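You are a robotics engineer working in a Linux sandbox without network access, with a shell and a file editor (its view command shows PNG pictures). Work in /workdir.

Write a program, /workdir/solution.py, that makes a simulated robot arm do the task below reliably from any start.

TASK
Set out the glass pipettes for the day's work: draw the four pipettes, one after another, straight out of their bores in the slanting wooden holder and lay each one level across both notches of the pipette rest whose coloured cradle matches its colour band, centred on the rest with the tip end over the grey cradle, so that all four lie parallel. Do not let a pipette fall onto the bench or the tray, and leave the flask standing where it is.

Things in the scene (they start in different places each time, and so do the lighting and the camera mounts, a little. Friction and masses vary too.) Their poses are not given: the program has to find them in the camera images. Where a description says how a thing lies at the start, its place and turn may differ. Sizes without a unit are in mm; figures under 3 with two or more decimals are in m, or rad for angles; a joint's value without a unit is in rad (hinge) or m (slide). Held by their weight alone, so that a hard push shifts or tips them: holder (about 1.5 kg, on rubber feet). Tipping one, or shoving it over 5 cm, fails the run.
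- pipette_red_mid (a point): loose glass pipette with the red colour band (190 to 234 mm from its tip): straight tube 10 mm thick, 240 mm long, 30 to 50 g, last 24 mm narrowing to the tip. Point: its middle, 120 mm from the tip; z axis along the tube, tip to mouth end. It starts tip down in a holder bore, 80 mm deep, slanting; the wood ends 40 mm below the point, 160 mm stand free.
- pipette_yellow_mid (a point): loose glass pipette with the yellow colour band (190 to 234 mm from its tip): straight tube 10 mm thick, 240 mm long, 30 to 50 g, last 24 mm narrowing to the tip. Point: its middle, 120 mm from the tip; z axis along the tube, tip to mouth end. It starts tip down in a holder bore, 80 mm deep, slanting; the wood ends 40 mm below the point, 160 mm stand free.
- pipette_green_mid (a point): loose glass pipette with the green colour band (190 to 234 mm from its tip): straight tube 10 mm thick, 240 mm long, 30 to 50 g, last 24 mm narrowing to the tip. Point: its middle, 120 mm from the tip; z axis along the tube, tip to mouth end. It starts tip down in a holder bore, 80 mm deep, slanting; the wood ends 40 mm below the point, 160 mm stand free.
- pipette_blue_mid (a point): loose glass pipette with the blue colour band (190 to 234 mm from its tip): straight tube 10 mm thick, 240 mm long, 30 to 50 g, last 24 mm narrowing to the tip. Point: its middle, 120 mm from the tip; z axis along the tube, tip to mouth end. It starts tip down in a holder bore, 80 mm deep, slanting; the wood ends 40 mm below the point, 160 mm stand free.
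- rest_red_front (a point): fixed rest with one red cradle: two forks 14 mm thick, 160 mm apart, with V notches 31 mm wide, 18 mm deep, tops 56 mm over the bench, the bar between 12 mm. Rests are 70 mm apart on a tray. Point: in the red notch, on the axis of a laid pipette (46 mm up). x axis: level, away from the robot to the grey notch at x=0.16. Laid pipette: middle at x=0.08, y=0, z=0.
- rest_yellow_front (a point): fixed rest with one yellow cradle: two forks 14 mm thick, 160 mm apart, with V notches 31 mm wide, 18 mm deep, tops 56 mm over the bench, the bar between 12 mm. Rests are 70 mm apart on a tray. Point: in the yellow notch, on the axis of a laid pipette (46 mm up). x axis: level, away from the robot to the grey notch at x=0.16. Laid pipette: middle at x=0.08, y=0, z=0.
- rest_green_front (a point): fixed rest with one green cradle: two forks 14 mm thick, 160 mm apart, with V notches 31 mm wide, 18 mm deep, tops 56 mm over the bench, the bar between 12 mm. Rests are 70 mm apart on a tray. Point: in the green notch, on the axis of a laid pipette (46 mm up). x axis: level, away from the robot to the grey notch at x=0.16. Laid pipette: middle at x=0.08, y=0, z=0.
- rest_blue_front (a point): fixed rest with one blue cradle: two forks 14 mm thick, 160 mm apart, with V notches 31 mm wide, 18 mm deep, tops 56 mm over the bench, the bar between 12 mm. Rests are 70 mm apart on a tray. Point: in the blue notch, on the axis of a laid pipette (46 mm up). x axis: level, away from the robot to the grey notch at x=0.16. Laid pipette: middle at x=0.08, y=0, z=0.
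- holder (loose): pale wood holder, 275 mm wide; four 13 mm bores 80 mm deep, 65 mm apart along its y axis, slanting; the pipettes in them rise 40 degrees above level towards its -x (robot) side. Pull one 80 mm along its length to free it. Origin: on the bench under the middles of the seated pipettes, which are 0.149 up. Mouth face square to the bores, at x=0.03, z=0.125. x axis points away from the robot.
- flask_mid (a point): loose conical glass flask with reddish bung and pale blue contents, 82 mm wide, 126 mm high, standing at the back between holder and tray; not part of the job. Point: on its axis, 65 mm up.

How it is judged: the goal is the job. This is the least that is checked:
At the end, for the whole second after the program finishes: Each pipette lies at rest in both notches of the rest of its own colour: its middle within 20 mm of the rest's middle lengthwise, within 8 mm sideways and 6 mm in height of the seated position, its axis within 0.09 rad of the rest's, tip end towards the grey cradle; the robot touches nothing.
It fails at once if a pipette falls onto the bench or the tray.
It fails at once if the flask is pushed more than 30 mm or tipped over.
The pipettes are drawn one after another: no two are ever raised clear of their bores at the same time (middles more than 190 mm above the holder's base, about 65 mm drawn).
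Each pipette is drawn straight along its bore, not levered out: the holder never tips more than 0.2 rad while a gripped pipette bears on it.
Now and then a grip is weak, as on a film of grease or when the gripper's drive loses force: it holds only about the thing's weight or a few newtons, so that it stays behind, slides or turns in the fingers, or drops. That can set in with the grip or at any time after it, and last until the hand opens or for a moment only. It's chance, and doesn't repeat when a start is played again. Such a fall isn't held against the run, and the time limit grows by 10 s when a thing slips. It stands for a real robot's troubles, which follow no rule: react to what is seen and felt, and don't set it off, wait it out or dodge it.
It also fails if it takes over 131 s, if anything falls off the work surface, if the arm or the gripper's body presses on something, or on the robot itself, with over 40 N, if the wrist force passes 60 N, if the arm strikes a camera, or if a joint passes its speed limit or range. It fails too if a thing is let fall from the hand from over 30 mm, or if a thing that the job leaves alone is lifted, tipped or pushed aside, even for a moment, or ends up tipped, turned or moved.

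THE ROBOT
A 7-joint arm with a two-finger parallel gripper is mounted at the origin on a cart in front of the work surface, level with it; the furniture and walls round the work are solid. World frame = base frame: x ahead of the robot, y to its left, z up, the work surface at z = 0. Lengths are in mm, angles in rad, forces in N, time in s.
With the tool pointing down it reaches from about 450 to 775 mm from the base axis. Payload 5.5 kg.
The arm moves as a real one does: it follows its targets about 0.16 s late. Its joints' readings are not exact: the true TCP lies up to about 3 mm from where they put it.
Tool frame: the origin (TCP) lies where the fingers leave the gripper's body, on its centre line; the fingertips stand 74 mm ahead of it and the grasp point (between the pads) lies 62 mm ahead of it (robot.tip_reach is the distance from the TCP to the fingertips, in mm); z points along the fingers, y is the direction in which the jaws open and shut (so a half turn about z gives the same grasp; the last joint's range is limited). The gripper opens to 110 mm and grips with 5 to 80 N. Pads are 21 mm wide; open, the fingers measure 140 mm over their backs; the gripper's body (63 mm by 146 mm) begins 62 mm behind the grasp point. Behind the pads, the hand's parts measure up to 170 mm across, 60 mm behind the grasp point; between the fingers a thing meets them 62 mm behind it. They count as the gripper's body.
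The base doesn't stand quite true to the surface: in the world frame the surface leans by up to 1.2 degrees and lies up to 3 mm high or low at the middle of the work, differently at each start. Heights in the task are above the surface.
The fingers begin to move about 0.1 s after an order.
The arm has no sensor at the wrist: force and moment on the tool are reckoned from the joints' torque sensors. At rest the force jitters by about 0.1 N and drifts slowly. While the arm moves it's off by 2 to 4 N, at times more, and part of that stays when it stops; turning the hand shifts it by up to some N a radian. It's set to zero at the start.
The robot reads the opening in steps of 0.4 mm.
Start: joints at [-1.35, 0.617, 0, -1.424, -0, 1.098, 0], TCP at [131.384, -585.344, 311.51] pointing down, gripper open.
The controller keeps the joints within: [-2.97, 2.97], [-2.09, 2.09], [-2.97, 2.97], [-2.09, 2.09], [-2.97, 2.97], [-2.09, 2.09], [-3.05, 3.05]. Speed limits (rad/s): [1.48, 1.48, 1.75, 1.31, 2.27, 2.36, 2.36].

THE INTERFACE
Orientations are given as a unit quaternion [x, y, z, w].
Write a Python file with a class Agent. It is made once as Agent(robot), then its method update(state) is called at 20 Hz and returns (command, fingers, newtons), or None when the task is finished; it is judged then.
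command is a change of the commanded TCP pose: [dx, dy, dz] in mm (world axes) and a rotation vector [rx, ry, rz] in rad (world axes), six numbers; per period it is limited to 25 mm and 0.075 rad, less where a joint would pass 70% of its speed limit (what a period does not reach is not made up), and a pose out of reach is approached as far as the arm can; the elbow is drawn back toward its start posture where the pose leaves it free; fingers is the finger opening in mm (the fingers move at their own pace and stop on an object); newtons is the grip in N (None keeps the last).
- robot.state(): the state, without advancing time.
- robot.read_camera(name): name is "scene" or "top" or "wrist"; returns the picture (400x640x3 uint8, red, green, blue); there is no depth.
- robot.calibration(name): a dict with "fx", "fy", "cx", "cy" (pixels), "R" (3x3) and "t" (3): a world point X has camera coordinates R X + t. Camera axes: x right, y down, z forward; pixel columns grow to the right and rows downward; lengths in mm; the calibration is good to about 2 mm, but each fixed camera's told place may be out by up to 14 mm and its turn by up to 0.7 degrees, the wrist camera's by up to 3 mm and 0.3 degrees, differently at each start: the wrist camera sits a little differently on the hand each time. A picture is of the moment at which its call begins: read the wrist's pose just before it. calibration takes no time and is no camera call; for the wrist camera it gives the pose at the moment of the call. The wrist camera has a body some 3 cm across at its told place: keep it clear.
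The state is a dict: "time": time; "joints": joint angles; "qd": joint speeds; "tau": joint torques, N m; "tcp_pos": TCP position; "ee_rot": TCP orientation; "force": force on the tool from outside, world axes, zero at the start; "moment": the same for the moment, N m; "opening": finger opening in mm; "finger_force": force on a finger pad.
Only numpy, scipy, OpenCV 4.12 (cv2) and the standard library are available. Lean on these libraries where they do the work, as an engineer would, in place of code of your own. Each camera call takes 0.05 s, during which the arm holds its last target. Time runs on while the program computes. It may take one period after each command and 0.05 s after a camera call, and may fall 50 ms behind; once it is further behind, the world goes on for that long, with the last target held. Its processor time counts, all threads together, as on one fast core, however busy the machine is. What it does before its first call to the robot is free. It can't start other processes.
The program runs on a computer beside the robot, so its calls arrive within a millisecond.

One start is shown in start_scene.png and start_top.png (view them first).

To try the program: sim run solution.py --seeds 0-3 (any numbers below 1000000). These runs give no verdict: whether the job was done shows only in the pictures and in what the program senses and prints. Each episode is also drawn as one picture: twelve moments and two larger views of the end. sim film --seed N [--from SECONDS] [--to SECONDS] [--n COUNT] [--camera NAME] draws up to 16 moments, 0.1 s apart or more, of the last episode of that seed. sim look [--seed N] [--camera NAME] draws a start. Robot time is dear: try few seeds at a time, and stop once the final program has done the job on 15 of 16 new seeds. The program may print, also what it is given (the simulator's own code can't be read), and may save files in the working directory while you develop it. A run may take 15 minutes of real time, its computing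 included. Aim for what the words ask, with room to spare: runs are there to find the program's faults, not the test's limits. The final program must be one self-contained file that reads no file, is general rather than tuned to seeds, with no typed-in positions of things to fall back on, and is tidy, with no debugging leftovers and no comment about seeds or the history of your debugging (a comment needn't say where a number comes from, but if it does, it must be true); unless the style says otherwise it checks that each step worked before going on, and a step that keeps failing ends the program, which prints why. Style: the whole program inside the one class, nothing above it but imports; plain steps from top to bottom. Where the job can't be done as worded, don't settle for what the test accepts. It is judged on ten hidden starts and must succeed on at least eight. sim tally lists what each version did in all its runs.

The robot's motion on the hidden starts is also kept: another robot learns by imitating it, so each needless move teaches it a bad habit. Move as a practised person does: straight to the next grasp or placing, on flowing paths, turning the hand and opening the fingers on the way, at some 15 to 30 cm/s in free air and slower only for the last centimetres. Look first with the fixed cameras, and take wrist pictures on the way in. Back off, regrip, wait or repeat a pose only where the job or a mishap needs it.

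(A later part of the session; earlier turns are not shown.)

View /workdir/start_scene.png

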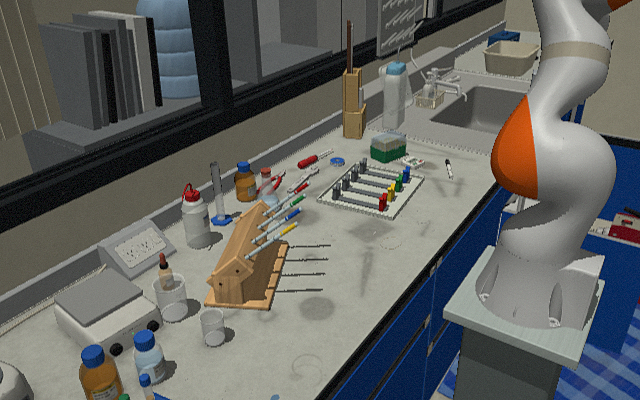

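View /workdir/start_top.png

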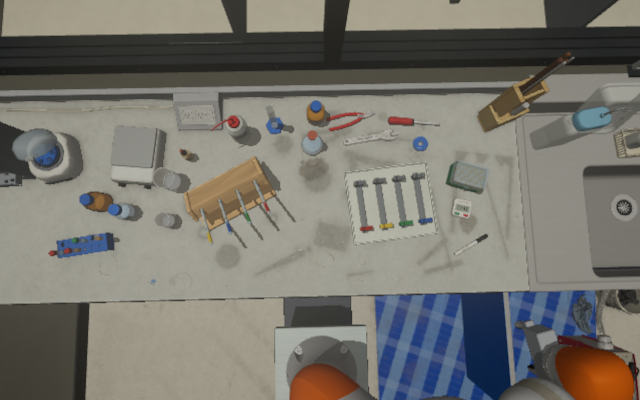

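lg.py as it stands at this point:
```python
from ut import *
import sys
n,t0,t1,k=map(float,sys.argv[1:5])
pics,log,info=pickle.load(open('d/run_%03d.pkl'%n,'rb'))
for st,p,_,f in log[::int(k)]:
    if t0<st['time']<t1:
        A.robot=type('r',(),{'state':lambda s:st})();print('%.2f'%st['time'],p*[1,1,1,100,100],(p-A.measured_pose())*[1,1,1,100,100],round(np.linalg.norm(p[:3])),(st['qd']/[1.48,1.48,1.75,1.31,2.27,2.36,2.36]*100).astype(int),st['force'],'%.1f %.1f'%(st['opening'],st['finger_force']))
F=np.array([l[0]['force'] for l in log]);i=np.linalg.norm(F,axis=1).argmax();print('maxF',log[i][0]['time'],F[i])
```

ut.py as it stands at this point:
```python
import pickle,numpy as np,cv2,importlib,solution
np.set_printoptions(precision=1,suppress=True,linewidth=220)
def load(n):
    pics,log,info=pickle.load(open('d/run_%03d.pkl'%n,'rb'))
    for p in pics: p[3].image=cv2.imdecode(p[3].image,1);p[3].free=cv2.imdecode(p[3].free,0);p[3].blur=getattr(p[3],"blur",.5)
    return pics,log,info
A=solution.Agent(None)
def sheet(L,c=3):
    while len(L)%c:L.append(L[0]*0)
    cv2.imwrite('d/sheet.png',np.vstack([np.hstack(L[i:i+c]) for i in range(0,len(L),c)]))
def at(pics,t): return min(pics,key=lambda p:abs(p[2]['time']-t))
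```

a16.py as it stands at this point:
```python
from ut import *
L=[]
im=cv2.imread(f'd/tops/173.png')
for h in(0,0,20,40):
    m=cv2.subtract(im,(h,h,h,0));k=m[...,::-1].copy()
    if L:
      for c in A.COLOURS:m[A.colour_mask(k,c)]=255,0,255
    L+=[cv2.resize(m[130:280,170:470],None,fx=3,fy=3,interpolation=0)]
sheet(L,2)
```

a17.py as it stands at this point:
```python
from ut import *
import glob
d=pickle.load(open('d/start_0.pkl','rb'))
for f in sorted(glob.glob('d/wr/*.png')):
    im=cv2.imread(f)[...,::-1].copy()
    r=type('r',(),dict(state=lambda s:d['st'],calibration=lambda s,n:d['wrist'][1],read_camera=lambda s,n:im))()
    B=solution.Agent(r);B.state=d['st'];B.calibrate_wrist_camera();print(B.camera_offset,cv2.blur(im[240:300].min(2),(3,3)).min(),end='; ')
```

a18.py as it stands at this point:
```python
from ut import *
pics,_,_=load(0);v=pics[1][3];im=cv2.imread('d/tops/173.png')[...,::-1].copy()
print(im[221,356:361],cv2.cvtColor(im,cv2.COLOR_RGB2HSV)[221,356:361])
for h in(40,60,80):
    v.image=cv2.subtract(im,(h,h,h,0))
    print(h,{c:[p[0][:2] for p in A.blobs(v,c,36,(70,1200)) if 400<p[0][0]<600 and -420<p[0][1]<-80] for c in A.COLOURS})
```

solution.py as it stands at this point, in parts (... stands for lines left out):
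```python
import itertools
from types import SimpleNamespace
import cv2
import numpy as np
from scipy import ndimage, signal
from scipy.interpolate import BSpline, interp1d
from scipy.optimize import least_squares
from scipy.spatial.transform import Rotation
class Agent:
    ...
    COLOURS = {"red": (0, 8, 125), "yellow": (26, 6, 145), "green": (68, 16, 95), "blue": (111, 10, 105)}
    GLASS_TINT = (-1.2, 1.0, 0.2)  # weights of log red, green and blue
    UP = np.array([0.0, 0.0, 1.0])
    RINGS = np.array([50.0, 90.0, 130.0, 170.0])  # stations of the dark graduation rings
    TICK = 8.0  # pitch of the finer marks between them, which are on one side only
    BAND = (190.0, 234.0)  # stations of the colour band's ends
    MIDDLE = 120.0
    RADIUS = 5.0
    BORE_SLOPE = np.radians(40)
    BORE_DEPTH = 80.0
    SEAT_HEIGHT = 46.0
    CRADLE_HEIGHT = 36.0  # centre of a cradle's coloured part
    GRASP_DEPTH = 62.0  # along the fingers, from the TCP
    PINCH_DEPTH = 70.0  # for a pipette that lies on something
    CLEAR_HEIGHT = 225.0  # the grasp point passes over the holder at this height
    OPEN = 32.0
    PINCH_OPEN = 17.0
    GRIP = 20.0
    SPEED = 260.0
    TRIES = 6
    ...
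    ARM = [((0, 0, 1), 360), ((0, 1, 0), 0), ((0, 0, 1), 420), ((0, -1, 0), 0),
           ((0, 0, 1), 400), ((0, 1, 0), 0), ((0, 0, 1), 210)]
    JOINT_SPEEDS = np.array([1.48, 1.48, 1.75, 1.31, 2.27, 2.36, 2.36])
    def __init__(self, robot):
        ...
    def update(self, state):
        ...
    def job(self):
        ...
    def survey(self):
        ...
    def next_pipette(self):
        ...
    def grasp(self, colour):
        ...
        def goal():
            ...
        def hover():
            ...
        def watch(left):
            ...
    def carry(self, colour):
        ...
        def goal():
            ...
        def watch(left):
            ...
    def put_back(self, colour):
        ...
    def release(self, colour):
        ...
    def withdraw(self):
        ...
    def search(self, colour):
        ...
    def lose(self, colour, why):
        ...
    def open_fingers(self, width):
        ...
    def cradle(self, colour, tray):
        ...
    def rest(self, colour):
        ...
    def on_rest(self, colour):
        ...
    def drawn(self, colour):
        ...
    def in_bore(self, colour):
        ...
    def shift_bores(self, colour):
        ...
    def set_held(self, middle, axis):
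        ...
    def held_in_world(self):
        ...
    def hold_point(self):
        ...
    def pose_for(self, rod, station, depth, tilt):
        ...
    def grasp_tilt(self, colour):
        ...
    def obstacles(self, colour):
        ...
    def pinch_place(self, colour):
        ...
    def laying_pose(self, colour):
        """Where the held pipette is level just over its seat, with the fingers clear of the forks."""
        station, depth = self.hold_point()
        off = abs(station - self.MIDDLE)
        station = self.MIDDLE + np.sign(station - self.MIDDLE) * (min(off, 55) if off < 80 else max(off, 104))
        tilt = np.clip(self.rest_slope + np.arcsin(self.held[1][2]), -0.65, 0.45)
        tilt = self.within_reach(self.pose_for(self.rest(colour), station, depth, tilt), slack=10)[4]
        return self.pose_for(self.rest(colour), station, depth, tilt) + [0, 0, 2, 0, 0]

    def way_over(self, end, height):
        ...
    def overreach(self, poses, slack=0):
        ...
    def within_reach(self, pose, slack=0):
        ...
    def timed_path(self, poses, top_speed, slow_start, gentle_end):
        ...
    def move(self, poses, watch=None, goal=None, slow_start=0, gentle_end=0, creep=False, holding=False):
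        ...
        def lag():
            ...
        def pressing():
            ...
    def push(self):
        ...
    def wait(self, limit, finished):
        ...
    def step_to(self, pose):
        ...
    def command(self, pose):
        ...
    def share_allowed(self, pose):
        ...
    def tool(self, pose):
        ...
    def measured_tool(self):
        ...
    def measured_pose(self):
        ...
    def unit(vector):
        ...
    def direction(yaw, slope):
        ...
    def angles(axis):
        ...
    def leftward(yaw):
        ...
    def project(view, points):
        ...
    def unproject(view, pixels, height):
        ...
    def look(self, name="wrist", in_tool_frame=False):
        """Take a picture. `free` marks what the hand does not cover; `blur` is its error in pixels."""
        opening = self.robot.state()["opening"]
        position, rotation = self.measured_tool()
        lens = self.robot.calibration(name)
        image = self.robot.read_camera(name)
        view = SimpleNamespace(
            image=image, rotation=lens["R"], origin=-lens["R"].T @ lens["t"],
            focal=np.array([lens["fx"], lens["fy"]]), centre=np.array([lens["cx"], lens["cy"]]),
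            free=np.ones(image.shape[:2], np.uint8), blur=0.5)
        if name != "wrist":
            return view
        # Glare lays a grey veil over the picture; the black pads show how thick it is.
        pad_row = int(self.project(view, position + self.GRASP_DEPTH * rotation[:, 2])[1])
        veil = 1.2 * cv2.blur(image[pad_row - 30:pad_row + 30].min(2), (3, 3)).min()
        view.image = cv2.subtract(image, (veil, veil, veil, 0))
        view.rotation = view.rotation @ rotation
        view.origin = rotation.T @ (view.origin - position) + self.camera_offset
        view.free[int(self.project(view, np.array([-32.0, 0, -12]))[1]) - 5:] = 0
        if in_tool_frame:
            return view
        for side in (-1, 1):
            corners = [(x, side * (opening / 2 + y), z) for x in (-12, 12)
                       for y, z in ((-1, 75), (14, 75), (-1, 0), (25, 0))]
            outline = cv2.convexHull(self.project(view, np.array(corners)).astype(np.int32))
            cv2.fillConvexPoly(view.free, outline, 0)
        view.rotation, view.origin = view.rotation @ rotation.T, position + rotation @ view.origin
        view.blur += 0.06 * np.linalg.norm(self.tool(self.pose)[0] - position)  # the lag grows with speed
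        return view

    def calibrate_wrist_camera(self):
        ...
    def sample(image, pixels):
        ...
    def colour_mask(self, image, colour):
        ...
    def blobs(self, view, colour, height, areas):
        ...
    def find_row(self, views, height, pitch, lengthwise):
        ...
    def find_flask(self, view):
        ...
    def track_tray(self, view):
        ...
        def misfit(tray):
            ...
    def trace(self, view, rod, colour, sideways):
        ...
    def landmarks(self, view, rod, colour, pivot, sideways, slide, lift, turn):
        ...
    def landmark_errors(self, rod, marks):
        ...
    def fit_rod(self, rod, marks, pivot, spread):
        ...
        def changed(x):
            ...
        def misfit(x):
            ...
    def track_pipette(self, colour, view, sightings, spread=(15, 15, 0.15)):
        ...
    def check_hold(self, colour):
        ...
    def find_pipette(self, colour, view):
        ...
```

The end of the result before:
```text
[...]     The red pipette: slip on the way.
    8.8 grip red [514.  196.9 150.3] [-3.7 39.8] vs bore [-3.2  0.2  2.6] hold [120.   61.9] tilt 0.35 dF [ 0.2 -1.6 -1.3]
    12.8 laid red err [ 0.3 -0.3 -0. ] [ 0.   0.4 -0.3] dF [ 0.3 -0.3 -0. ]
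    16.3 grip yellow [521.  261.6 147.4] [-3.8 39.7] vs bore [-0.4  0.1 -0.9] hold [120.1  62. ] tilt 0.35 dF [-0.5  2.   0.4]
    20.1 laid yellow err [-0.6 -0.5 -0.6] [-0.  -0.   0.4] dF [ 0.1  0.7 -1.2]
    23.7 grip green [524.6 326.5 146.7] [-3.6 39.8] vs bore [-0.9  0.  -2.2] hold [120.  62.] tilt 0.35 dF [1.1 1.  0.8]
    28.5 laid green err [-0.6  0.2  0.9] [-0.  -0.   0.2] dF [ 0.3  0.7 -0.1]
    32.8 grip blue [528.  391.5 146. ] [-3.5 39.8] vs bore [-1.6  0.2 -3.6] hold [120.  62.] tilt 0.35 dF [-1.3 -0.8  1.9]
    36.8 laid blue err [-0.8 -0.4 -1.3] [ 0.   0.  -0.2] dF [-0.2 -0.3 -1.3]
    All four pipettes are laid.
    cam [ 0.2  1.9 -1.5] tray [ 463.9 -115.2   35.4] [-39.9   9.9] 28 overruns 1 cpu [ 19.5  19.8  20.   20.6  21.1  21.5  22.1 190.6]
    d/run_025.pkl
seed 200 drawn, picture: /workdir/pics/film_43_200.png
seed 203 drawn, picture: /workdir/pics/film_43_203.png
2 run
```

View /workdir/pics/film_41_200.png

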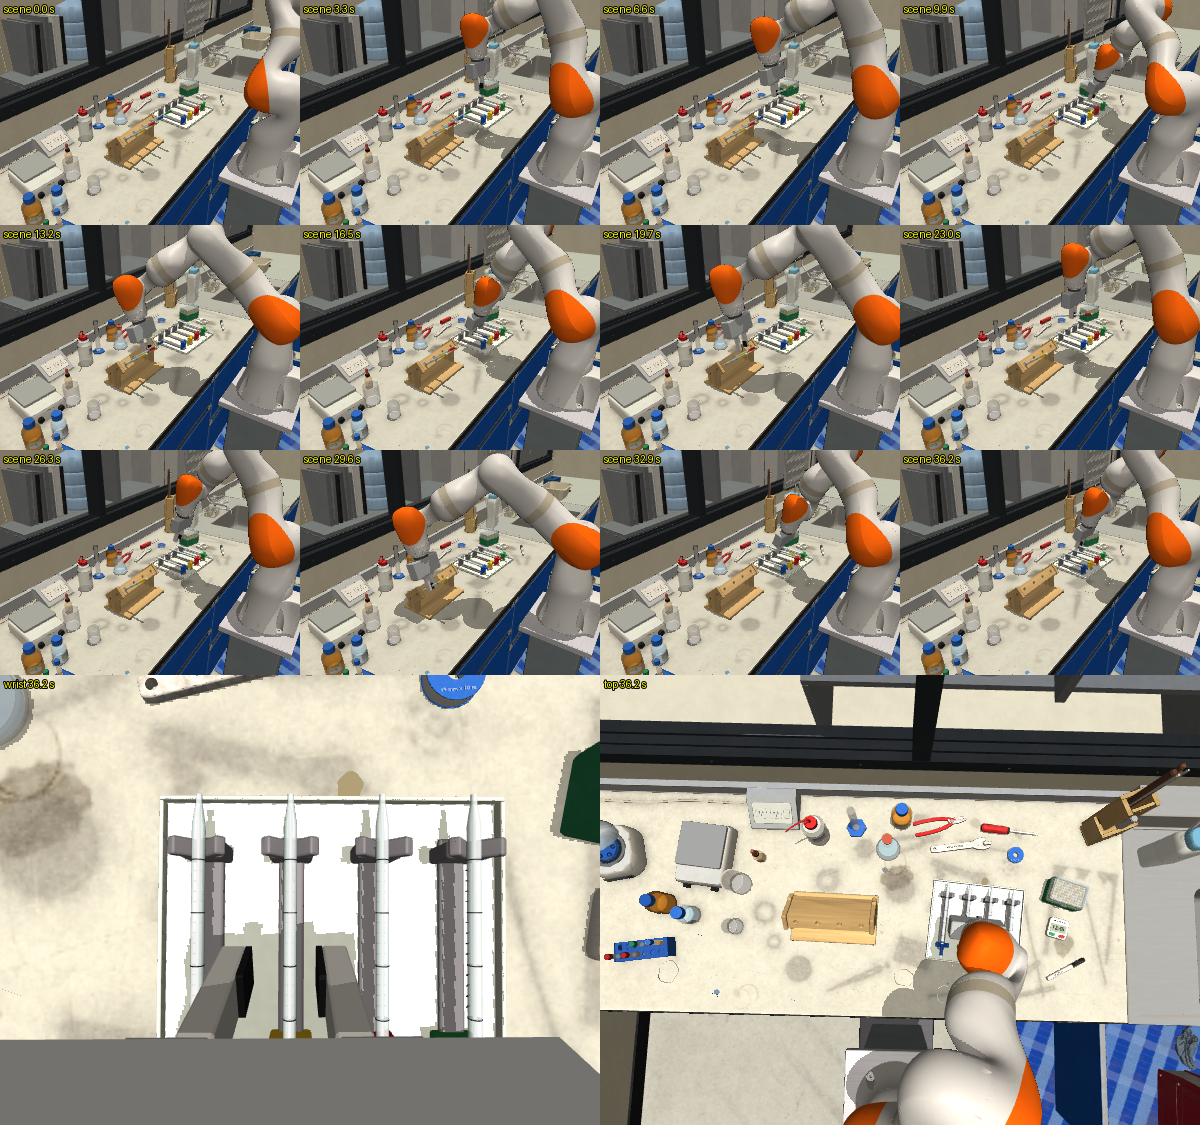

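```bash
cd /workdir && python3 lg.py 24 0 0 1; python3 lg.py 25 0 0 1; python3 - <<'E'
from ut import *
for n in (24,25):
    pics,log,info=pickle.load(open('d/run_%03d.pkl'%n,'rb'))
    F=np.array([l[0]['force'] for l in log]);i=np.linalg.norm(F,axis=1).argmax();t=log[i][0]['time']
    import os; os.system(f'python3 lg.py {n} {t-1} {t+1} 1')
E
```

```text
maxF 9.0333 [ -1.1 -14.2  17.7]
maxF 28.0167 [-2.1  4.8 19.2]
8.13 [ 546.3 -349.7  127.9   -9.1  -34.9] [  4.2 -20.1 -42.7  -0.3  -3.1] 661 [-23  22   9  10   6 -13 -15] [ 0.3 -1.6  0.8] 9.3 20.0
8.18 [ 546.3 -349.7  111.3   -9.1  -34.9] [  2.7 -13.3 -52.6  -0.2  -2. ] 658 [-20  26   9   9   5 -16 -14] [ 0.8 -2.2  2.6] 9.3 20.0
8.23 [ 546.3 -349.7  100.6   -9.1  -34.9] [  1.3  -7.7 -53.6  -0.1  -1.1] 656 [-15  31   8   4   4 -20 -12] [ 1.6 -2.6  2.2] 9.3 20.0
8.28 [ 546.3 -349.7   91.4   -9.1  -34.9] [  0.5  -4.  -50.   -0.1  -0.6] 655 [-11  35   6   1   2 -22 -10] [ 0.9 -2.   3.1] 9.3 20.0
8.33 [ 546.3 -349.7   81.3   -9.1  -34.9] [  0.2  -2.  -46.3  -0.   -0.4] 654 [ -7  33   5   0   1 -20  -7] [ 2.4 -1.1 -1.6] 9.3 20.0
8.43 [ 546.3 -349.7   73.1   -9.1  -34.9] [  0.2  -0.6 -31.8   0.   -0.2] 653 [ -3  20   2   0   0 -12  -3] [ 2.1 -0.9 -1.7] 9.3 20.0
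8.48 [ 546.3 -349.7   66.6   -9.1  -34.9] [  0.1  -0.3 -30.6   0.   -0.1] 652 [ -2  18   2   1   0 -11  -3] [3.1 0.2 1.1] 9.3 20.0
8.53 [ 546.3 -349.7   62.5   -9.1  -34.9] [ -0.1  -0.1 -27.1  -0.   -0.1] 652 [ -2  19   2   1   0 -11  -2] [ 2.  -0.9  1.3] 9.3 20.0
8.58 [ 546.3 -349.7   59.    -9.1  -34.9] [ -0.1   0.  -22.8  -0.   -0. ] 651 [ -2  18   2   1   0 -10  -2] [ 1.7 -0.4 -0.6] 9.3 20.0
8.63 [ 546.3 -349.7   56.    -9.1  -34.9] [ -0.   -0.  -18.8   0.   -0. ] 651 [-1 16  2  1  0 -8 -2] [ 2.5 -0.8 -0.5] 9.3 20.0
8.68 [ 546.3 -349.7   53.5   -9.1  -34.9] [  0.   -0.  -15.5   0.   -0. ] 651 [-1 13  1  1  0 -7 -1] [ 2.3 -1.4 -1.5] 9.3 20.0
8.73 [ 546.3 -349.7   51.3   -9.1  -34.9] [  0.  -0. -13.   0.  -0.] 651 [-1 11  1  1  0 -5 -1] [ 2.3 -1.6 -0.3] 9.3 20.0
8.78 [ 546.3 -349.7   49.5   -9.1  -34.9] [  0.   -0.  -10.9   0.   -0. ] 651 [-1  9  1  1  0 -4  0] [1.7 0.7 0.2] 9.3 20.0
8.83 [ 546.3 -349.7   47.9   -9.1  -34.9] [ 0.1 -0.  -9.2  0.  -0. ] 650 [-1  7  1  1  0 -4  0] [3.8 0.2 2.1] 9.3 20.0
8.88 [ 546.3 -349.7   46.6   -9.1  -34.9] [ 0.  -0.  -7.8  0.  -0. ] 650 [ 0  6  1  1  0 -3  0] [1.5 0.2 1.7] 9.3 20.0
8.93 [ 546.3 -349.7   46.4   -9.1  -34.9] [ 0.  -0.  -5.7  0.  -0. ] 650 [ 0  5  1  0  0 -2  0] [ 2.  -0.5  1.5] 9.3 20.0
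8.98 [ 546.3 -349.7   53.5   -9.1  -34.9] [-0.2  0.6  3.1  0.   0.1] 651 [-1  4  0  1  0 -3  0] [ -1.1 -10.5  13.6] 9.3 20.0
9.03 [ 546.3 -349.7   53.5   -9.1  -34.9] [-0.3  1.4  4.2  0.   0.2] 651 [ 0  2  0  0  0 -1  0] [ -1.1 -14.2  17.7] 9.3 20.0
9.08 [ 546.3 -349.7   53.5   -9.1  -34.9] [-0.3  1.5  4.   0.1  0.2] 651 [ 0 -2  0 -1  0  2  0] [  3.3 -11.2   3.3] 9.3 20.0
9.13 [ 546.3 -349.7   53.5   -9.1  -34.9] [-0.1  0.9  2.8  0.   0.1] 651 [ 0 -3  0 -1  0  2  1] [ 2.5 -3.6  0.9] 9.3 20.0
9.18 [ 546.3 -349.7   53.5   -9.1  -34.9] [-0.   0.2  1.7  0.   0. ] 651 [ 0 -2  0  0  0  1  0] [ 3.1 -2.2 -0.5] 9.3 20.0
9.23 [ 546.3 -349.7   53.5   -9.1  -34.9] [-0.   0.1  1.   0.   0. ] 651 [ 0 -1  0  0  0  0  0] [ 3.4 -2.1 -0.2] 9.3 20.0
9.28 [ 546.3 -349.7   53.5   -9.1  -34.9] [-0.   0.   0.5 -0.   0. ] 651 [0 0 0 0 0 0 0] [ 3.5 -2.2 -0.1] 9.3 20.0
9.33 [ 546.3 -349.7   53.5   -9.1  -34.9] [-0.   0.   0.3 -0.   0. ] 651 [0 0 0 0 0 0 0] [ 3.  -2.5 -0.6] 9.3 20.0
9.38 [ 546.3 -349.7   53.5   -9.1  -34.9] [-0.  -0.   0.2 -0.  -0. ] 651 [0 0 0 0 0 0 0] [ 3.2 -2.5 -0.5] 9.3 20.0
9.43 [ 546.3 -349.7   53.5   -9.1  -34.9] [-0.   0.   0.1 -0.   0. ] 651 [0 0 0 0 0 0 0] [ 3.4 -2.5 -0.6] 9.3 20.0
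9.48 [ 546.3 -349.7   53.5   -9.1  -34.9] [-0.  0.  0. -0.  0.] 651 [0 0 0 0 0 0 0] [ 3.2 -2.5 -0.4] 18.5 0.0
9.53 [ 546.3 -349.7   55.9   -9.1  -34.9] [-0.   0.   2.4  0.   0. ] 651 [0 0 0 0 0 0 0] [ 3.2 -2.6 -0.3] 27.4 0.0
9.63 [ 546.3 -349.6   59.6   -9.1  -34.9] [-0.   0.1  6.1  0.   0. ] 651 [0 0 0 0 0 0 0] [ 3.3 -2.6 -0.8] 31.3 0.0
9.68 [ 546.3 -349.4   64.8   -9.1  -34.9] [ 0.   0.2 10.9  0.   0. ] 652 [ 0 -1  0  0  0  1  0] [ 3.  -2.4 -1.2] 31.7 0.0
9.73 [ 546.3 -349.1   71.2   -9.1  -34.8] [ 0.   0.5 16.1  0.   0.1] 652 [ 0 -4  0  0  0  2  0] [ 1.8 -2.4 -1.2] 32.0 0.0
9.78 [ 546.2 -348.4   78.8   -9.1  -34.7] [-0.   1.1 21.3  0.   0.1] 653 [ 0 -8  0 -1  0  4  1] [ 2.4 -2.8 -1.2] 32.0 0.0
9.83 [ 546.1 -347.2   87.7   -9.1  -34.6] [-0.   2.2 26.4  0.   0.3] 653 [  1 -11   0  -2   0   6   2] [ 2.1 -1.5 -2.2] 32.0 0.0
9.88 [ 546.  -345.4   97.6   -9.1  -34.3] [-0.2  3.8 31.3  0.1  0.5] 653 [  2 -14  -1  -2   0   7   3] [ 3.4 -0.9 -1.7] 32.0 0.0
9.93 [ 545.8 -342.7  108.6   -9.   -34. ] [-0.4  6.  36.   0.1  0.8] 654 [  3 -18  -2  -3   0   9   3] [ 2.  -0.1 -2.4] 32.0 0.0
9.98 [ 545.5 -338.7  120.5   -9.   -33.5] [-0.7  9.1 40.3  0.1  1.2] 653 [  4 -21  -3  -3   0  11   5] [ 1.2 -0.2 -3.6] 32.0 0.0
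maxF 9.0333 [ -1.1 -14.2  17.7]
27.07 [ 539.6 -223.1  111.6   -4.   -35. ] [  1.6 -14.5 -51.6   0.   -1.9] 595 [-31  24  14   3   6 -19 -19] [ 2.6 -1.1  3.5] 9.3 20.0
27.12 [ 539.6 -223.1  101.    -4.   -35. ] [  0.6  -8.5 -52.9  -0.   -1.1] 593 [-25  32  13   0   5 -23 -16] [ 1.6 -2.8  1.8] 9.3 20.0
27.17 [ 539.6 -223.1   91.9   -4.   -35. ] [  0.   -4.5 -49.4  -0.   -0.6] 591 [-18  37  12  -1   3 -25 -12] [ 3.5 -3.2  1.8] 9.3 20.0
27.22 [ 539.6 -223.1   81.8   -4.   -35. ] [ -0.1  -2.2 -45.9  -0.   -0.3] 590 [-13  36  10  -1   2 -23  -9] [ 3.9 -1.4 -1.6] 9.3 20.0
27.32 [ 539.6 -223.1   73.6   -4.   -35. ] [  0.1  -0.6 -31.6   0.   -0.2] 589 [ -6  22   5   0   0 -14  -4] [ 1.7 -1.  -3.3] 9.3 20.0
27.37 [ 539.6 -223.1   67.1   -4.   -35. ] [  0.   -0.3 -30.5   0.   -0.1] 588 [ -5  21   4   0   0 -13  -3] [ 3.4 -2.  -0.3] 9.3 20.0
27.42 [ 539.6 -223.1   63.    -4.   -35. ] [ -0.1  -0.1 -26.9  -0.   -0.1] 587 [ -4  22   4   1   0 -13  -2] [ 2.7 -1.5  0.6] 9.3 20.0
27.47 [ 539.6 -223.1   59.6   -4.   -35. ] [ -0.1   0.  -22.7  -0.   -0. ] 587 [ -4  21   4   1  -1 -12  -2] [ 4.1 -1.9 -0.6] 9.3 20.0
27.52 [ 539.6 -223.1   56.6   -4.   -35. ] [ -0.    0.  -18.7  -0.   -0. ] 587 [ -3  18   3   1  -1 -10  -1] [ 4.2 -2.2  0.5] 9.3 20.0
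27.57 [ 539.6 -223.1   54.1   -4.   -35. ] [  0.    0.  -15.5   0.   -0. ] 586 [-3 15  3  1 -1 -8  0] [ 3.2 -0.8 -0.5] 9.3 20.0
27.62 [ 539.6 -223.1   51.9   -4.   -35. ] [  0.1   0.  -12.9   0.   -0. ] 586 [-2 12  2  1 -1 -6  0] [ 2.1 -1.8 -1.1] 9.3 20.0
27.67 [ 539.6 -223.1   50.1   -4.   -35. ] [  0.    0.  -10.9   0.   -0. ] 586 [-2 10  2  1 -1 -5  0] [ 2.2 -2.5  0.2] 9.3 20.0
27.72 [ 539.6 -223.1   48.5   -4.   -35. ] [ 0.  -0.  -9.2  0.  -0. ] 586 [-1  8  2  1 -1 -4  0] [ 1.8 -2.5 -0.3] 9.3 20.0
27.77 [ 539.6 -223.1   47.2   -4.   -35. ] [ 0.1 -0.  -7.8  0.  -0. ] 586 [-1  7  1  1 -1 -4  0] [ 2.1 -0.9 -1. ] 9.3 20.0
27.82 [ 539.6 -223.1   47.    -4.   -35. ] [ 0.1 -0.  -5.7  0.  -0. ] 586 [-1  6  1  1 -1 -3  0] [ 2.9 -0.8 -0.3] 9.3 20.0
27.87 [ 539.6 -223.1   47.    -4.   -35. ] [ 0.1 -0.  -3.7  0.  -0. ] 586 [-1  5  1  0 -1 -2  0] [ 3.6 -1.3  0.3] 9.3 20.0
27.92 [ 539.6 -223.1   47.    -4.   -35. ] [ 0.1 -0.  -2.2  0.  -0. ] 586 [-1  3  1  0 -1 -1  0] [ 2.5 -1.   0.3] 9.3 20.0
27.97 [ 539.6 -223.1   50.1   -4.   -35. ] [ 0.  -0.1  1.9 -0.  -0. ] 586 [ 0  1  1  0 -1  0  1] [1.8 5.2 9.3] 9.3 20.0
28.02 [ 539.6 -223.1   50.1   -4.   -35. ] [-0.1 -0.4  2.3 -0.  -0. ] 586 [ 0  0  0  0 -1  0  1] [-2.1  4.8 19.2] 9.3 20.0
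28.07 [ 539.6 -223.1   50.1   -4.   -35. ] [-0.  -0.4  2.1 -0.  -0. ] 586 [ 0 -1  0  0 -1  0  1] [3.2 2.6 2.6] 9.3 20.0
28.12 [ 539.6 -223.1   50.1   -4.   -35. ] [-0.  -0.2  1.5 -0.  -0. ] 586 [ 0 -1  0  0 -1  0  1] [ 3.8 -0.8  0.4] 9.3 20.0
28.17 [ 539.6 -223.1   50.1   -4.   -35. ] [-0.  -0.1  0.8 -0.  -0. ] 586 [ 0 -1  0  0 -1  0  1] [ 3.4 -0.7 -0. ] 9.3 20.0
28.22 [ 539.6 -223.1   50.1   -4.   -35. ] [-0.  -0.   0.5 -0.  -0. ] 586 [ 0  0  0  0 -1  0  1] [ 3.1 -0.2 -0.2] 9.3 20.0
28.27 [ 539.6 -223.1   50.1   -4.   -35. ] [ 0.  -0.   0.3 -0.  -0. ] 586 [ 0  0  0  0 -1  0  1] [ 2.9 -0.2 -0.6] 9.3 20.0
28.32 [ 539.6 -223.1   50.1   -4.   -35. ] [ 0.  -0.   0.1 -0.  -0. ] 586 [ 0  0  0  0 -1  0  1] [ 2.5 -0.6 -0.6] 9.3 20.0
28.37 [ 539.6 -223.1   50.1   -4.   -35. ] [ 0.  -0.   0.1 -0.   0. ] 586 [ 0  0  0  0 -1  0  1] [ 2.4 -0.9 -0.3] 9.3 20.0
28.42 [ 539.6 -223.1   50.1   -4.   -35. ] [-0.  0.  0.  0.  0.] 586 [ 0  0  0  0 -1  0  1] [ 2.3 -0.8 -0.1] 18.5 0.0
28.47 [ 539.6 -223.    52.5   -4.   -35. ] [0.  0.  2.4 0.  0. ] 586 [ 0  0  0  0 -1  0  1] [ 2.5 -0.9 -0.5] 27.4 0.0
28.57 [ 539.6 -223.    56.2   -4.   -34.9] [ 0.   0.1  6.1 -0.   0. ] 587 [ 0  0  0  0 -1  0  0] [ 2.7 -0.7 -0.6] 31.3 0.0
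28.62 [ 539.6 -222.8   61.4   -4.   -34.9] [ 0.1  0.2 10.9  0.   0. ] 587 [ 0 -2  0  0  0  1  1] [ 2.8 -0.7 -1.2] 31.7 0.0
28.67 [ 539.6 -222.4   67.8   -4.   -34.9] [ 0.1  0.6 16.1 -0.   0.1] 588 [ 0 -5  0  0  0  2  1] [ 2.9 -0.5 -1.8] 32.0 0.0
28.72 [ 539.6 -221.6   75.4   -4.   -34.8] [ 0.1  1.3 21.2  0.   0.1] 588 [ 0 -9  0 -1  0  4  2] [ 4.1 -1.  -3.1] 32.0 0.0
28.77 [ 539.6 -220.3   84.3   -4.   -34.6] [ 0.1  2.5 26.3  0.   0.2] 589 [  1 -12  -1  -1   0   7   2] [ 2.3 -2.2 -3.2] 32.0 0.0
28.82 [ 539.6 -218.3   94.2   -4.   -34.4] [ 0.   4.2 31.2 -0.   0.4] 590 [  3 -16  -2  -2   0   9   3] [ 2.2 -2.8 -3.4] 32.0 0.0
28.87 [ 539.5 -215.3  105.1   -4.   -34.1] [-0.   6.7 35.9 -0.   0.7] 590 [  5 -20  -3  -2   0  11   4] [ 2.9 -2.2 -2.5] 32.0 0.0
28.92 [ 539.4 -211.   116.9   -4.   -33.6] [-0.1 10.1 40.1 -0.   1.1] 591 [  7 -24  -4  -2   0  13   6] [ 2.7 -2.5 -1.8] 32.0 0.0
28.97 [ 539.4 -205.4  128.5   -4.1  -33. ] [-0.2 14.2 43.1 -0.   1.5] 591 [ 11 -27  -6  -2   0  16   7] [ 3.  -3.1 -2.5] 32.0 0.0
maxF 28.0167 [-2.1  4.8 19.2]
```

```bash
cd /workdir && cat ut.py; cat > a16.py <<'E'
from ut import *
import glob
for n in range(3,26):
    try: pics,log,info=pickle.load(open('d/run_%03d.pkl'%n,'rb'))
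    except Exception as e: continue
    out=[]
    for i in range(1,len(pics)-1):
        p,q=pics[i],pics[i+1]
        if p[0]=='w' and pics[i-1][0]=='t' and p[1]=='wrist' and p[2]['tcp_pos'][2]<130:
            for c,r in p[5].items():
                if r is not None and q[5].get(c) is not None and abs(r[1][2])<.1 and np.abs(q[5][c][0]-r[0]).max()>1e-6:
                    e=q[5][c][0]-r[0]; left=np.cross(r[1],[0,0,1])
                    out.append('y%4.0f: %5.1f %5.1f yaw%5.1f'%(r[0][1],e@left,e[2],100*(q[5][c][1]-r[1])@left))
    print(n,' | '.join(out))
E
python3 a16.py
```

```text
import pickle,numpy as np,cv2,importlib,solution
np.set_printoptions(precision=1,suppress=True,linewidth=220)
def load(n):
    pics,log,info=pickle.load(open('d/run_%03d.pkl'%n,'rb'))
    for p in pics: p[3].image=cv2.imdecode(p[3].image,1);p[3].free=cv2.imdecode(p[3].free,0);p[3].blur=getattr(p[3],"blur",.5)
    return pics,log,info
A=solution.Agent(None)
def sheet(L,c=3):
    while len(L)%c:L.append(L[0]*0)
    cv2.imwrite('d/sheet.png',np.vstack([np.hstack(L[i:i+c]) for i in range(0,len(L),c)]))
def at(pics,t): return min(pics,key=lambda p:abs(p[2]['time']-t))
3 y-222:  -0.8   1.2 yaw  0.6 | y-153:  -1.0   1.1 yaw  0.8 | y-360:  -0.6   1.7 yaw  0.0 | y-291:  -0.5   1.1 yaw  0.4
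4 
5 y-254:  -0.5  -1.3 yaw -0.0 | y-324:  -0.0   0.3 yaw  0.0 | y-185:  -0.5  -1.2 yaw -0.0 | y-116:  -0.5   0.3 yaw  0.0
6 y-133:  -2.0   0.2 yaw  0.0 | y-275:  -0.0   0.3 yaw  0.0 | y-205:  -0.5   0.3 yaw  0.0 | y-345:   0.5   0.3 yaw  0.0
7 y-222:  -1.0   1.2 yaw -0.0 | y-154:  -0.8   0.5 yaw  0.2 | y-361:   0.5   0.3 yaw  0.0 | y-292:  -0.0   0.3 yaw  0.0
8 
9 y-132:  -2.8  -9.4 yaw -0.0 | y-132:  -2.8  -8.2 yaw  0.0 | y-132:  -2.3  -8.4 yaw  0.0 | y-132:  -2.1 -15.3 yaw  0.4 | y-132:  -1.2  -8.8 yaw  0.0 | y-132:  -3.8  -8.9 yaw -1.5
10 y -75:  -2.0  -1.4 yaw -0.0 | y-146:  -0.5  -0.2 yaw -0.0 | y-287:   0.5  -0.7 yaw  0.0 | y-216:   0.5   0.9 yaw -0.1
11 
12 y-131:  -3.5  -0.1 yaw  0.9 | y -65:  -0.7  -1.4 yaw  0.6
13 y-124:  -1.4  -2.2 yaw  0.4 | y-266:  -0.2  -0.1 yaw  0.2 | y-263:  -0.1   0.9 yaw  0.1 | y -55:  -1.4  -3.3 yaw -0.0
14 y-313:  -1.6   2.0 yaw  0.8 | y-174:  -1.5  -0.9 yaw  0.9 | y-245:  -0.5   0.3 yaw  0.9 | y-385:   0.2   0.3 yaw  0.6
15 y-141:  -1.4  -2.3 yaw -0.1 | y  -3:  -0.4  -1.8 yaw -0.1
16 y  -0:  -1.7  -1.7 yaw -0.2 | y-140:   0.5   0.2 yaw -0.0 | y-208:   0.9   1.7 yaw -0.1 | y -70:  -0.5  -0.2 yaw -0.1
17 y-313:  -2.3   0.9 yaw  1.1 | y-175:  -0.8   1.2 yaw  0.7 | y-245:  -0.2  -0.9 yaw  1.1 | y-385:   0.2   0.3 yaw  0.6
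18 y-131:  -3.5  -1.9 yaw  0.4 | y -65:  -0.8   0.3 yaw  0.7 | y-203:   0.3  -0.1 yaw  0.6
19 y-141:  -1.4  -2.3 yaw -0.1 | y  -3:  -0.5  -0.6 yaw -0.2 | y-212:   1.4   1.3 yaw  0.4 | y -72:   0.0  -0.1 yaw -0.0 | y  -2:  -0.9  -1.7 yaw -0.6
20 y-222:  -0.5   1.4 yaw -0.0 | y-360:   0.5  -0.2 yaw -0.1 | y-291:   0.0  -0.2 yaw -0.1
21 y-132:  -0.5  -0.6 yaw -0.1 | y-272:   0.5  -0.7 yaw  0.1 | y-202:   0.0  -0.9 yaw  0.1 | y-341:   0.4   1.0 yaw -0.2
22 y-118:  -5.9  -3.6 yaw  0.5 | y-262:   0.0  -0.2 yaw -0.1
23 y -31:  -1.4  -2.9 yaw  0.0
24 y-350:  -4.0   0.4 yaw  0.0 | y-144:  -1.4  -1.9 yaw  0.1 | y-284:  -0.0   0.1 yaw  0.5 | y-215:  -0.5  -0.5 yaw  0.1
25 y-150:  -2.5  -0.2 yaw  0.4 | y -83:  -1.0  -1.2 yaw -0.0 | y-223:   0.4   1.7 yaw -0.0 | y -13:  -0.9  -2.6 yaw  0.0
```

```bash
cd /workdir && cat > a17.py <<'E'
from ut import *
rows=[]
for n in (14,16,17,20,21,24,25):
    pics,log,info=load(n)
    T=np.array([l[0]['time'] for l in log]);P=np.array([l[0]['tcp_pos'] for l in log]);V=np.gradient(P,T,axis=0)
    # cradle residuals against the final tray
    A.rest_order=info['order'];tray=info['tray']
    for p in pics:
        if p[0]=='w' and p[1]=='wrist':
            v=[np.interp(p[2]['time'],T,V[:,k]) for k in range(3)]
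            es=[]
            for c in A.rest_order:
                ex=A.cradle(c,tray)
                for ce,_,px,whole in A.blobs(p[3],c,ex[2],(400,3000)):
                    if whole and np.linalg.norm(ce-ex)<12: es.append((ce-ex)[:2])
            if len(es)>=2 and p[2]['time']<25: print(n,'%.2f'%p[2]['time'],p[2]['tcp_pos'],np.array(v),np.mean(es,0),len(es))
E
python3 a17.py
```

```text
14 0.30 [ 135.1 -583.2  311.6] [47.8 27.6  1.6] [-2.5 -2.5] 2
14 0.60 [ 167.9 -568.5  312.8] [186.8  84.1   6.2] [-1.7  0.2] 2
14 0.90 [ 225.3 -536.   312.4] [220.9 141.7  -5.7] [-1.2  0.2] 4
14 1.20 [ 283.5 -495.7  310.8] [210.8 154.7  -5.1] [-0.3  1.2] 4
14 1.50 [ 337.8 -453.2  310.5] [193.7 162.    2.5] [0.4 2.5] 4
14 1.80 [ 387.4 -406.8  311.6] [173.5 183.8   5. ] [0.4 2.1] 4
14 2.10 [ 428.3 -351.9  313.2] [122.  228.6   6.4] [0.9 1.9] 4
14 2.40 [ 442.  -281.5  314.4] [-13.3 280.4   3. ] [-0.1  2.5] 4
14 2.70 [ 433.3 -205.   315. ] [-39.3 283.9   2.2] [-1.   2.1] 4
14 3.50 [397.9   2.3 315.6] [-45.8 248.3  -1.2] [-2.7  1.3] 3
14 3.80 [384.3  76.5 312.4] [-49.3 286.5 -22.2] [-3.   0.3] 2
16 0.90 [ 204.7 -507.6  313.8] [172.6 185.9   5.4] [1.7 0.1] 2
16 1.20 [ 251.4 -459.9  312. ] [173.8 171.  -13.5] [ 1.2 -0. ] 3
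16 1.50 [ 296.8 -413.2  313.1] [164.4 176.3  15.8] [ 0.8 -0. ] 4
16 1.80 [ 340.4 -362.4  316.4] [159.5 197.4   8.8] [0.3 1.8] 4
16 2.10 [ 382.5 -306.4  317.9] [152.1 215.1   4. ] [-0.2  2.7] 4
16 2.40 [ 421.4 -246.3  318.9] [134.9 230.2   3.5] [-0.7  1.6] 4
16 2.70 [ 452.5 -181.   320. ] [ 86.9 256.6   4. ] [-0.7  1.4] 4
16 3.00 [ 460.4 -106.6  320.6] [ -5.2 285.7   1.4] [-1.1  1.2] 4
16 3.30 [462.3 -29.2 320.8] [ 24.5 285.3   0.3] [-1.5  1. ] 4
16 3.60 [473.6  46.4 320.7] [ 58.1 272.4  -0.5] [-1.5  1.4] 4
16 3.90 [492.  119.5 316.9] [ 79.9 264.9 -34. ] [-1.5  1.9] 4
16 4.20 [517.4 176.4 299.7] [ 113.2  127.9 -111.5] [-0.8  2. ] 2
16 4.50 [548.8 186.3 252.7] [  80.5  -11.5 -186.1] [-0.2  2.2] 2
16 9.95 [512.   95.6 278.1] [ 20.4 227.7  61.1] [-0.8  2.4] 3
16 10.25 [516.2 164.4 285.9] [ 13.1 266.5   1.3] [-3.   2.2] 3
16 10.55 [523.2 227.9 281.2] [ 51.8 183.2 -42. ] [-3.9  1.9] 2
16 17.70 [529.  164.1 286.8] [  0.2 245.1   0.2] [-4.8  1.4] 3
16 18.00 [531.2 236.  284.4] [ 17.3 272.9 -19.5] [-3.7  2.1] 2
17 0.30 [ 135.1 -583.2  311.6] [47.8 27.6  1.6] [-2.1 -1.9] 2
17 0.60 [ 167.9 -568.5  312.8] [186.8  84.1   6.2] [-1.3  0.7] 2
17 0.90 [ 225.3 -536.   312.4] [220.9 141.7  -5.7] [-0.9  0.9] 4
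17 1.20 [ 283.5 -495.7  310.8] [210.8 154.7  -5.1] [-0.2  1.8] 4
17 1.50 [ 337.8 -453.2  310.5] [193.7 162.    2.5] [0.4 3. ] 4
17 1.80 [ 387.4 -406.8  311.6] [173.5 183.8   5. ] [0.4 2.5] 4
17 2.10 [ 428.3 -351.9  313.2] [122.  228.6   6.4] [0.7 2.1] 4
17 2.40 [ 442.  -281.5  314.4] [-13.3 280.4   3. ] [-0.3  2.6] 4
17 2.70 [ 433.3 -205.   315. ] [-39.3 283.9   2.2] [-1.1  2.1] 4
17 3.50 [397.9   2.3 315.6] [-45.8 248.3  -1.2] [-2.8  1.1] 3
17 3.80 [384.4  76.3 312.5] [-48.8 285.5 -21.6] [-3. -0.] 2
17 12.20 [412.1  57.8 286.9] [-62.1 239.5   0.7] [-3.   0.5] 2
17 19.35 [ 434.1 -174.8  297. ] [-10.8   0.1   0.2] [-2.7 -1.3] 4
17 20.73 [519.1  25.8 296.4] [ 96.6 228.5 -13.7] [-2.7  1.7] 3
20 0.90 [ 211.4 -544.5  307.2] [191.6  96.1  18.7] [-0.2 -2.4] 4
20 1.20 [ 266.9 -513.7  310.1] [215.5 127.9   4.1] [ 0.1 -1.6] 4
20 1.50 [ 324.5 -477.6  311. ] [211.6 139.    3.5] [ 0.3 -0.5] 4
20 1.80 [ 380.2 -438.4  312.1] [202.3 152.2   4.7] [0.2 0.7] 4
20 2.10 [ 432.7 -394.6  313.4] [185.9 174.8   5.1] [-0.2  1.6] 4
20 2.40 [ 477.6 -342.   314.8] [138.4 221.9   4.6] [-0.3  0.7] 4
20 2.70 [ 494.9 -272.4  315.8] [ -1.9 281.9   3.5] [-0.3  0.1] 4
20 3.00 [ 492.6 -195.1  316.4] [ -3.2 287.6   1.8] [-0.6 -0.5] 4
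20 3.80 [499.   12.6 316.8] [ 16.2 246.5  -1.8] [-1.5 -1.2] 3
20 4.10 [504.5  84.4 315.9] [ 25.5 274.   -8.8] [-1.9 -1.5] 2
20 8.70 [421.1  91.  297.4] [-12.5   0.1  -3.8] [-2.  -2.4] 2
20 9.33 [446.8  77.8 297.1] [137.2 -67.8  -3.3] [-2.1 -1.8] 2
20 9.63 [482.3  60.4 264. ] [  62.   -31.8 -251.1] [-1.9 -1.8] 2
20 18.18 [ 469.5 -153.5  297. ] [-17.9  -0.2   0.5] [-2.3 -1.5] 4
20 19.54 [505.4  62.9 296.5] [ 24.8 247.   -0.6] [-4.6 -2.3] 2
21 0.60 [ 166.8 -562.9  315.3] [179.2 115.   21.3] [ 0.7 -1.3] 2
21 0.90 [ 222.8 -524.8  317.9] [218.1 153.3   2. ] [ 1.1 -0.7] 4
21 1.20 [ 280.6 -483.7  317.9] [210.7 151.7  -1.1] [ 0.8 -0.3] 4
21 1.50 [ 335.5 -442.6  318.6] [198.2 154.5   5.5] [0.9 1.7] 4
21 1.80 [ 387.4 -398.7  320.1] [186.5 172.    5.1] [0.2 2.2] 4
21 2.10 [ 434.6 -348.6  321.4] [161.1 202.    4.7] [-0.5  1.3] 4
21 2.40 [ 468.1 -286.9  322.7] [ 66.2 260.1   4.6] [-0.7  0.6] 4
21 2.70 [ 469.5 -211.8  323.6] [-18.6 285.6   2.7] [-1.6 -1.2] 4
21 3.25 [461.6 -67.2 324.3] [ -8.  251.7  -0. ] [-3.  -6.2] 4
21 3.55 [459.9   4.3 320.8] [  3.6 267.8 -33.4] [-2.5 -4.3] 2
21 3.85 [473.1  65.6 297.5] [ 104.1  119.9 -161.2] [-2.9 -6.7] 2
21 9.50 [499.6 -32.9 277.3] [-35.  221.9  61. ] [-4.  -4.2] 4
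21 9.80 [486.8  34.3 285.6] [-54.1 260.9   5.4] [-4.3 -4.7] 3
21 17.55 [492.5  39.7 286.8] [-35.7 242.9   0.6] [-6.4 -4.6] 3
24 0.68 [ 168.  -562.5  314.4] [184.6 117.   16.7] [0.7 5. ] 2
24 0.98 [ 226.4 -523.   316.2] [228.6 159.9  -0.3] [0.7 5.4] 3
24 1.28 [ 287.5 -480.   315.6] [224.3 159.   -2.7] [0.7 5.5] 4
24 1.58 [ 346.4 -437.   315.6] [213.4 161.4   2.3] [1.  6.9] 4
24 1.88 [ 402.1 -391.7  316.6] [199.7 176.1   4.4] [0.6 6.2] 4
24 2.18 [ 452.5 -341.   318. ] [171.1 203.3   5.7] [0.7 4.4] 4
24 2.48 [ 487.7 -278.8  319.4] [ 66.8 262.2   4.2] [0.3 4.2] 4
24 2.78 [ 489.1 -203.8  320.1] [-17.8 283.6   2.3] [-0.4  4.2] 4
24 3.33 [481.  -59.3 320.6] [-10.  254.4  -0.1] [-0.9  4.1] 4
24 3.63 [477.   15.  318.5] [-12.9 284.2 -18.6] [-0.8  4.3] 3
24 3.93 [481.3  89.4 305.9] [  62.5  240.4 -101.8] [-0.4  4.3] 2
24 11.53 [504.  -33.9 286.6] [-32.2 244.9   4.3] [-2.3  3.1] 4
24 11.83 [494.3  39.5 285.9] [-34.6 285.3  -8.6] [-1.   3.4] 3
24 18.98 [512.5  88.9 286.4] [-52.2 235.9   5.9] [-3.6  3. ] 2
25 1.32 [ 259.  -457.3  312.7] [193.3 170.   -9.5] [0.8 2.6] 3
25 1.62 [ 307.7 -410.3  313.1] [171.6 178.6   9. ] [0.7 4.8] 4
25 1.92 [ 353.1 -358.8  316. ] [165.9 200.4  11.5] [0.8 6.1] 4
25 2.22 [ 397.  -302.1  318.2] [159.1 217.5   6.1] [0.1 4.7] 4
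25 2.52 [ 437.7 -241.8  319.8] [141.3 230.1   5.7] [-0.  3.] 4
25 2.82 [ 470.5 -176.4  321.3] [ 91.8 256.9   4.7] [-0.3  3.1] 4
25 3.12 [ 478.6 -102.3  322. ] [-11.1 283.6   1.6] [-1.   3.1] 4
25 3.67 [477.9  42.7 322.2] [ 12.6 254.8  -0.2] [-1.8  1.8] 4
25 3.97 [483.1 117.1 319.1] [ 29.7 283.2 -28.5] [-2.   2.5] 4
25 4.27 [500.  184.5 300. ] [ 105.3  163.  -139.3] [-0.9  3.1] 2
25 4.57 [529.1 197.9 249.3] [  65.6   -3.2 -169. ] [0.1 3.6] 2
25 14.57 [513.6  90.4 286.3] [-27.6 242.7   7.5] [-3.   2.1] 4
25 14.87 [506.  162.7 285.5] [-23.4 279.6 -12.7] [-3.4  2.3] 3
25 15.17 [504.8 233.8 278.7] [ 28.3 221.6 -46.3] [-1.2  4.3] 2
25 21.87 [517.2 156.6 286.3] [-26.9 243.1   8.3] [-5.3  2. ] 3
25 22.17 [509.4 229.  284.5] [-24.9 280.1 -18.6] [-4.5  2.5] 2
```

```bash
cd /workdir && cat > a18.py <<'E'
from ut import *
from scipy.optimize import least_squares
data=[]
for n in (3,5,6,7,10,13,14,15,16,18,20,21,24,25):
    try: pics,log,info=load(n)
    except Exception as e: print(n,e); continue
    A.rest_order=info['order'];tray=info['tray']
    laid={}
    for i in range(1,len(pics)-1):
        p,q=pics[i],pics[i+1]
        if p[0]=='w' and pics[i-1][0]=='t' and p[1]=='wrist' and p[2]['tcp_pos'][2]<130:
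            for c,r in p[5].items():
                if r is not None and q[5].get(c) is not None and abs(r[1][2])<.1 and np.abs(q[5][c][0]-r[0]).max()>1e-6: laid.setdefault(c,q[5][c])
    if len(laid)<2: continue
    S=[]
    for p in pics[2:]:
        if p[0]=='t': break
        if p[1]!='wrist': continue
        for c in A.rest_order:
            ex=A.cradle(c,tray)
            for ce,_,px,whole in A.blobs(p[3],c,ex[2],(400,3000)):
                if whole and np.linalg.norm(ce-ex)<25:
                    d=p[3].origin-ex; S.append((p[3],c,px,d@A.leftward(tray[3])/d[2],p[2]['tcp_pos'][1]-tray[1]))
    data.append((n,info,laid,S))
for name,sel,lp in [('cur',lambda s:s[4]<90,.015),('cur,nolean',lambda s:s[4]<90,.001),('all',lambda s:1,.015),('|a|<.8',lambda s:abs(s[3])<.8 and s[4]<90,.015),('|a|<.6',lambda s:abs(s[3])<.6 and s[4]<90,.015),('|a|<.8 all',lambda s:abs(s[3])<.8,.015),('|a|<.6 all',lambda s:abs(s[3])<.6,.015),('|a|<.45 all',lambda s:abs(s[3])<.45,.015),('|a|<.6 all nolean',lambda s:abs(s[3])<.6,.001)]:
    R=[]
    for n,info,laid,S in data:
        A.rest_order=info['order'];t0=info['tray'].copy();t0[4]=0
        ss=[s for s in S if sel(s)]
        t=least_squares(lambda t:np.r_[np.ravel([A.project(s[0],A.cradle(s[1],t))-s[2] for s in ss]),(t-t0)/[15,15,20,.02,lp]],t0,loss='soft_l1',x_scale=[1,1,1,.01,.01]).x
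        A.tray=t;A.rest_slope=0
        E=np.array([[(A.rest_order.index(c)-1.5)*70,(r[0]-A.rest(c)[0])@A.leftward(t[3]),(r[0]-A.rest(c)[0])[2]] for c,r in laid.items()])
        sl,z=np.polyfit(E[:,0],E[:,2],1)
        R.append([E[:,1].mean(),z,sl*1000,len(ss)])
    R=np.array(R);print(name,'mean',R.mean(0),'sd',R.std(0),'min n',R[:,3].min())
    if name in('cur','cur,nolean','|a|<.6 all'):print(R.T)
E
python3 a18.py
```

```text
cur mean [-1.7 -0.6 -4.9 30.7] sd [1.2 1.6 5.6 2.1] min n 26.0
[[ -0.7  -0.7  -1.7  -1.1  -1.5  -1.5  -2.3  -1.5  -1.1  -3.5  -0.1  -0.1  -4.5  -2.8]
 [  1.2  -1.    0.8   1.3  -2.1  -3.5   1.3  -2.7  -0.4  -2.    1.2  -1.   -0.6  -0.7]
 [ -3.6  -4.4  -2.3  -1.5   1.4 -10.6  -5.2 -11.2  -7.8  -1.7   6.9  -2.6  -9.2 -16.3]
 [ 33.   30.   30.   33.   26.   30.   32.   29.   33.   31.   34.   31.   30.   28. ]]
cur,nolean mean [-1.7 -0.5  3.6 30.7] sd [1.2 1.6 9.9 2.1] min n 26.0
[[ -0.7  -0.8  -1.8  -1.1  -1.5  -1.6  -2.3  -1.7  -1.1  -3.5  -0.1  -0.1  -4.6  -2.8]
 [  1.3  -0.7   1.1   1.4  -2.1  -3.5   1.3  -2.4  -0.4  -2.    1.1  -1.   -0.5  -0.6]
 [ 13.2  17.7  17.   15.2   6.9  -1.2  -5.8   5.  -12.1  -3.3  13.2  -7.9  -0.9  -6.9]
 [ 33.   30.   30.   33.   26.   30.   32.   29.   33.   31.   34.   31.   30.   28. ]]
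all mean [-1.5 -0.9 -5.3 41.1] sd [1.3 1.5 4.6 2.7] min n 36.0
|a|<.8 mean [-1.6 -1.3 -5.1 21.2] sd [1.2 2.  9.2 2.5] min n 18.0
|a|<.6 mean [-1.7 -1.9  0.6 16.1] sd [1.2 2.2 6.4 2.2] min n 14.0
|a|<.8 all mean [-1.6 -1.5 -6.6 28.7] sd [1.3 2.1 6.5 2.4] min n 25.0
|a|<.6 all mean [-1.7 -2.2 -1.8 20.9] sd [1.2 2.4 5.4 2.4] min n 17.0
[[ -1.2  -1.4  -1.5  -1.6  -1.7  -1.8  -2.3  -1.9  -1.7  -2.2  -0.    0.8  -4.6  -3. ]
 [ -1.1  -1.6  -1.   -0.9  -3.4  -2.   -0.4  -2.9  -0.1  -9.1  -0.5  -5.8  -1.2  -0.7]
 [-13.4   0.8   3.3  -9.    4.9   2.4  -4.7  -1.6  -1.2   4.5  -1.5  -8.9   3.4  -4.5]
 [ 24.   19.   20.   25.   19.   22.   19.   20.   25.   20.   22.   21.   17.   19. ]]
|a|<.45 all mean [-1.8 -3.1  0.8 14.8] sd [1.1 2.3 5.4 1.5] min n 13.0
|a|<.6 all nolean mean [-1.8 -2.   3.9 20.9] sd [ 1.2  2.5 10.1  2.4] min n 17.0
```

```bash
cd /workdir && python3 - <<'E'
s=open('solution.py').read()
a="""        view.rotation, view.origin = view.rotation @ rotation.T, position + rotation @ view.origin
        view.blur += 0.06 * np.linalg.norm(self.tool(self.pose)[0] - position)  # the lag grows with speed
"""
b="""        # Pictures taken on the move are less sure, and fit best from slightly behind the hand's reading.
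        lag = self.tool(self.pose)[0] - position
        view.rotation, view.origin = view.rotation @ rotation.T, position + rotation @ view.origin - 0.03 * lag
        view.blur += 0.06 * np.linalg.norm(lag)
"""
assert a in s; s=s.replace(a,b)
a="station, depth, tilt) + [0, 0, 2, 0, 0]"
assert a in s; s=s.replace(a,"station, depth, tilt) + [0, 0, 3, 0, 0]")
open('solution.py','w').write(s)
E
sim run solution.py --seeds 204-207
```

```text
seed 204: ran (38.02 s, 0.12 s of it while the program computed)
  peaks (forces smoothed over 0.04 s; joint_speed as a share of its limit): {'wrist_N': 4.26, 'joint_speed': 0.49}
  printed:
    The green pipette: slip on the way.
    All four pipettes are laid.
seed 205: ran (35.78 s, 0.08 s of it while the program computed)
  peaks (forces smoothed over 0.04 s; joint_speed as a share of its limit): {'wrist_N': 4.05, 'joint_speed': 0.53}
  printed:
    The green pipette: slip on the way.
    All four pipettes are laid.
seed 206: ran (37.25 s, 0.1 s of it while the program computed)
  peaks (forces smoothed over 0.04 s; joint_speed as a share of its limit): {'wrist_N': 9.83, 'joint_speed': 0.55}
  printed:
    All four pipettes are laid.
seed 207: ran (38.07 s, 0.12 s of it while the program computed)
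  peaks (forces smoothed over 0.04 s; joint_speed as a share of its limit): {'wrist_N': 4.04, 'joint_speed': 0.53}
  printed:
    The blue pipette: slip on the way.
    The green pipette: slip on the way.
    All four pipettes are laid.
seed 204 drawn, picture: /workdir/pics/film_47_204.png
seed 205 drawn, picture: /workdir/pics/film_47_205.png
seed 206 drawn, picture: /workdir/pics/film_47_206.png
seed 207 drawn, picture: /workdir/pics/film_47_207.png
4 run
```

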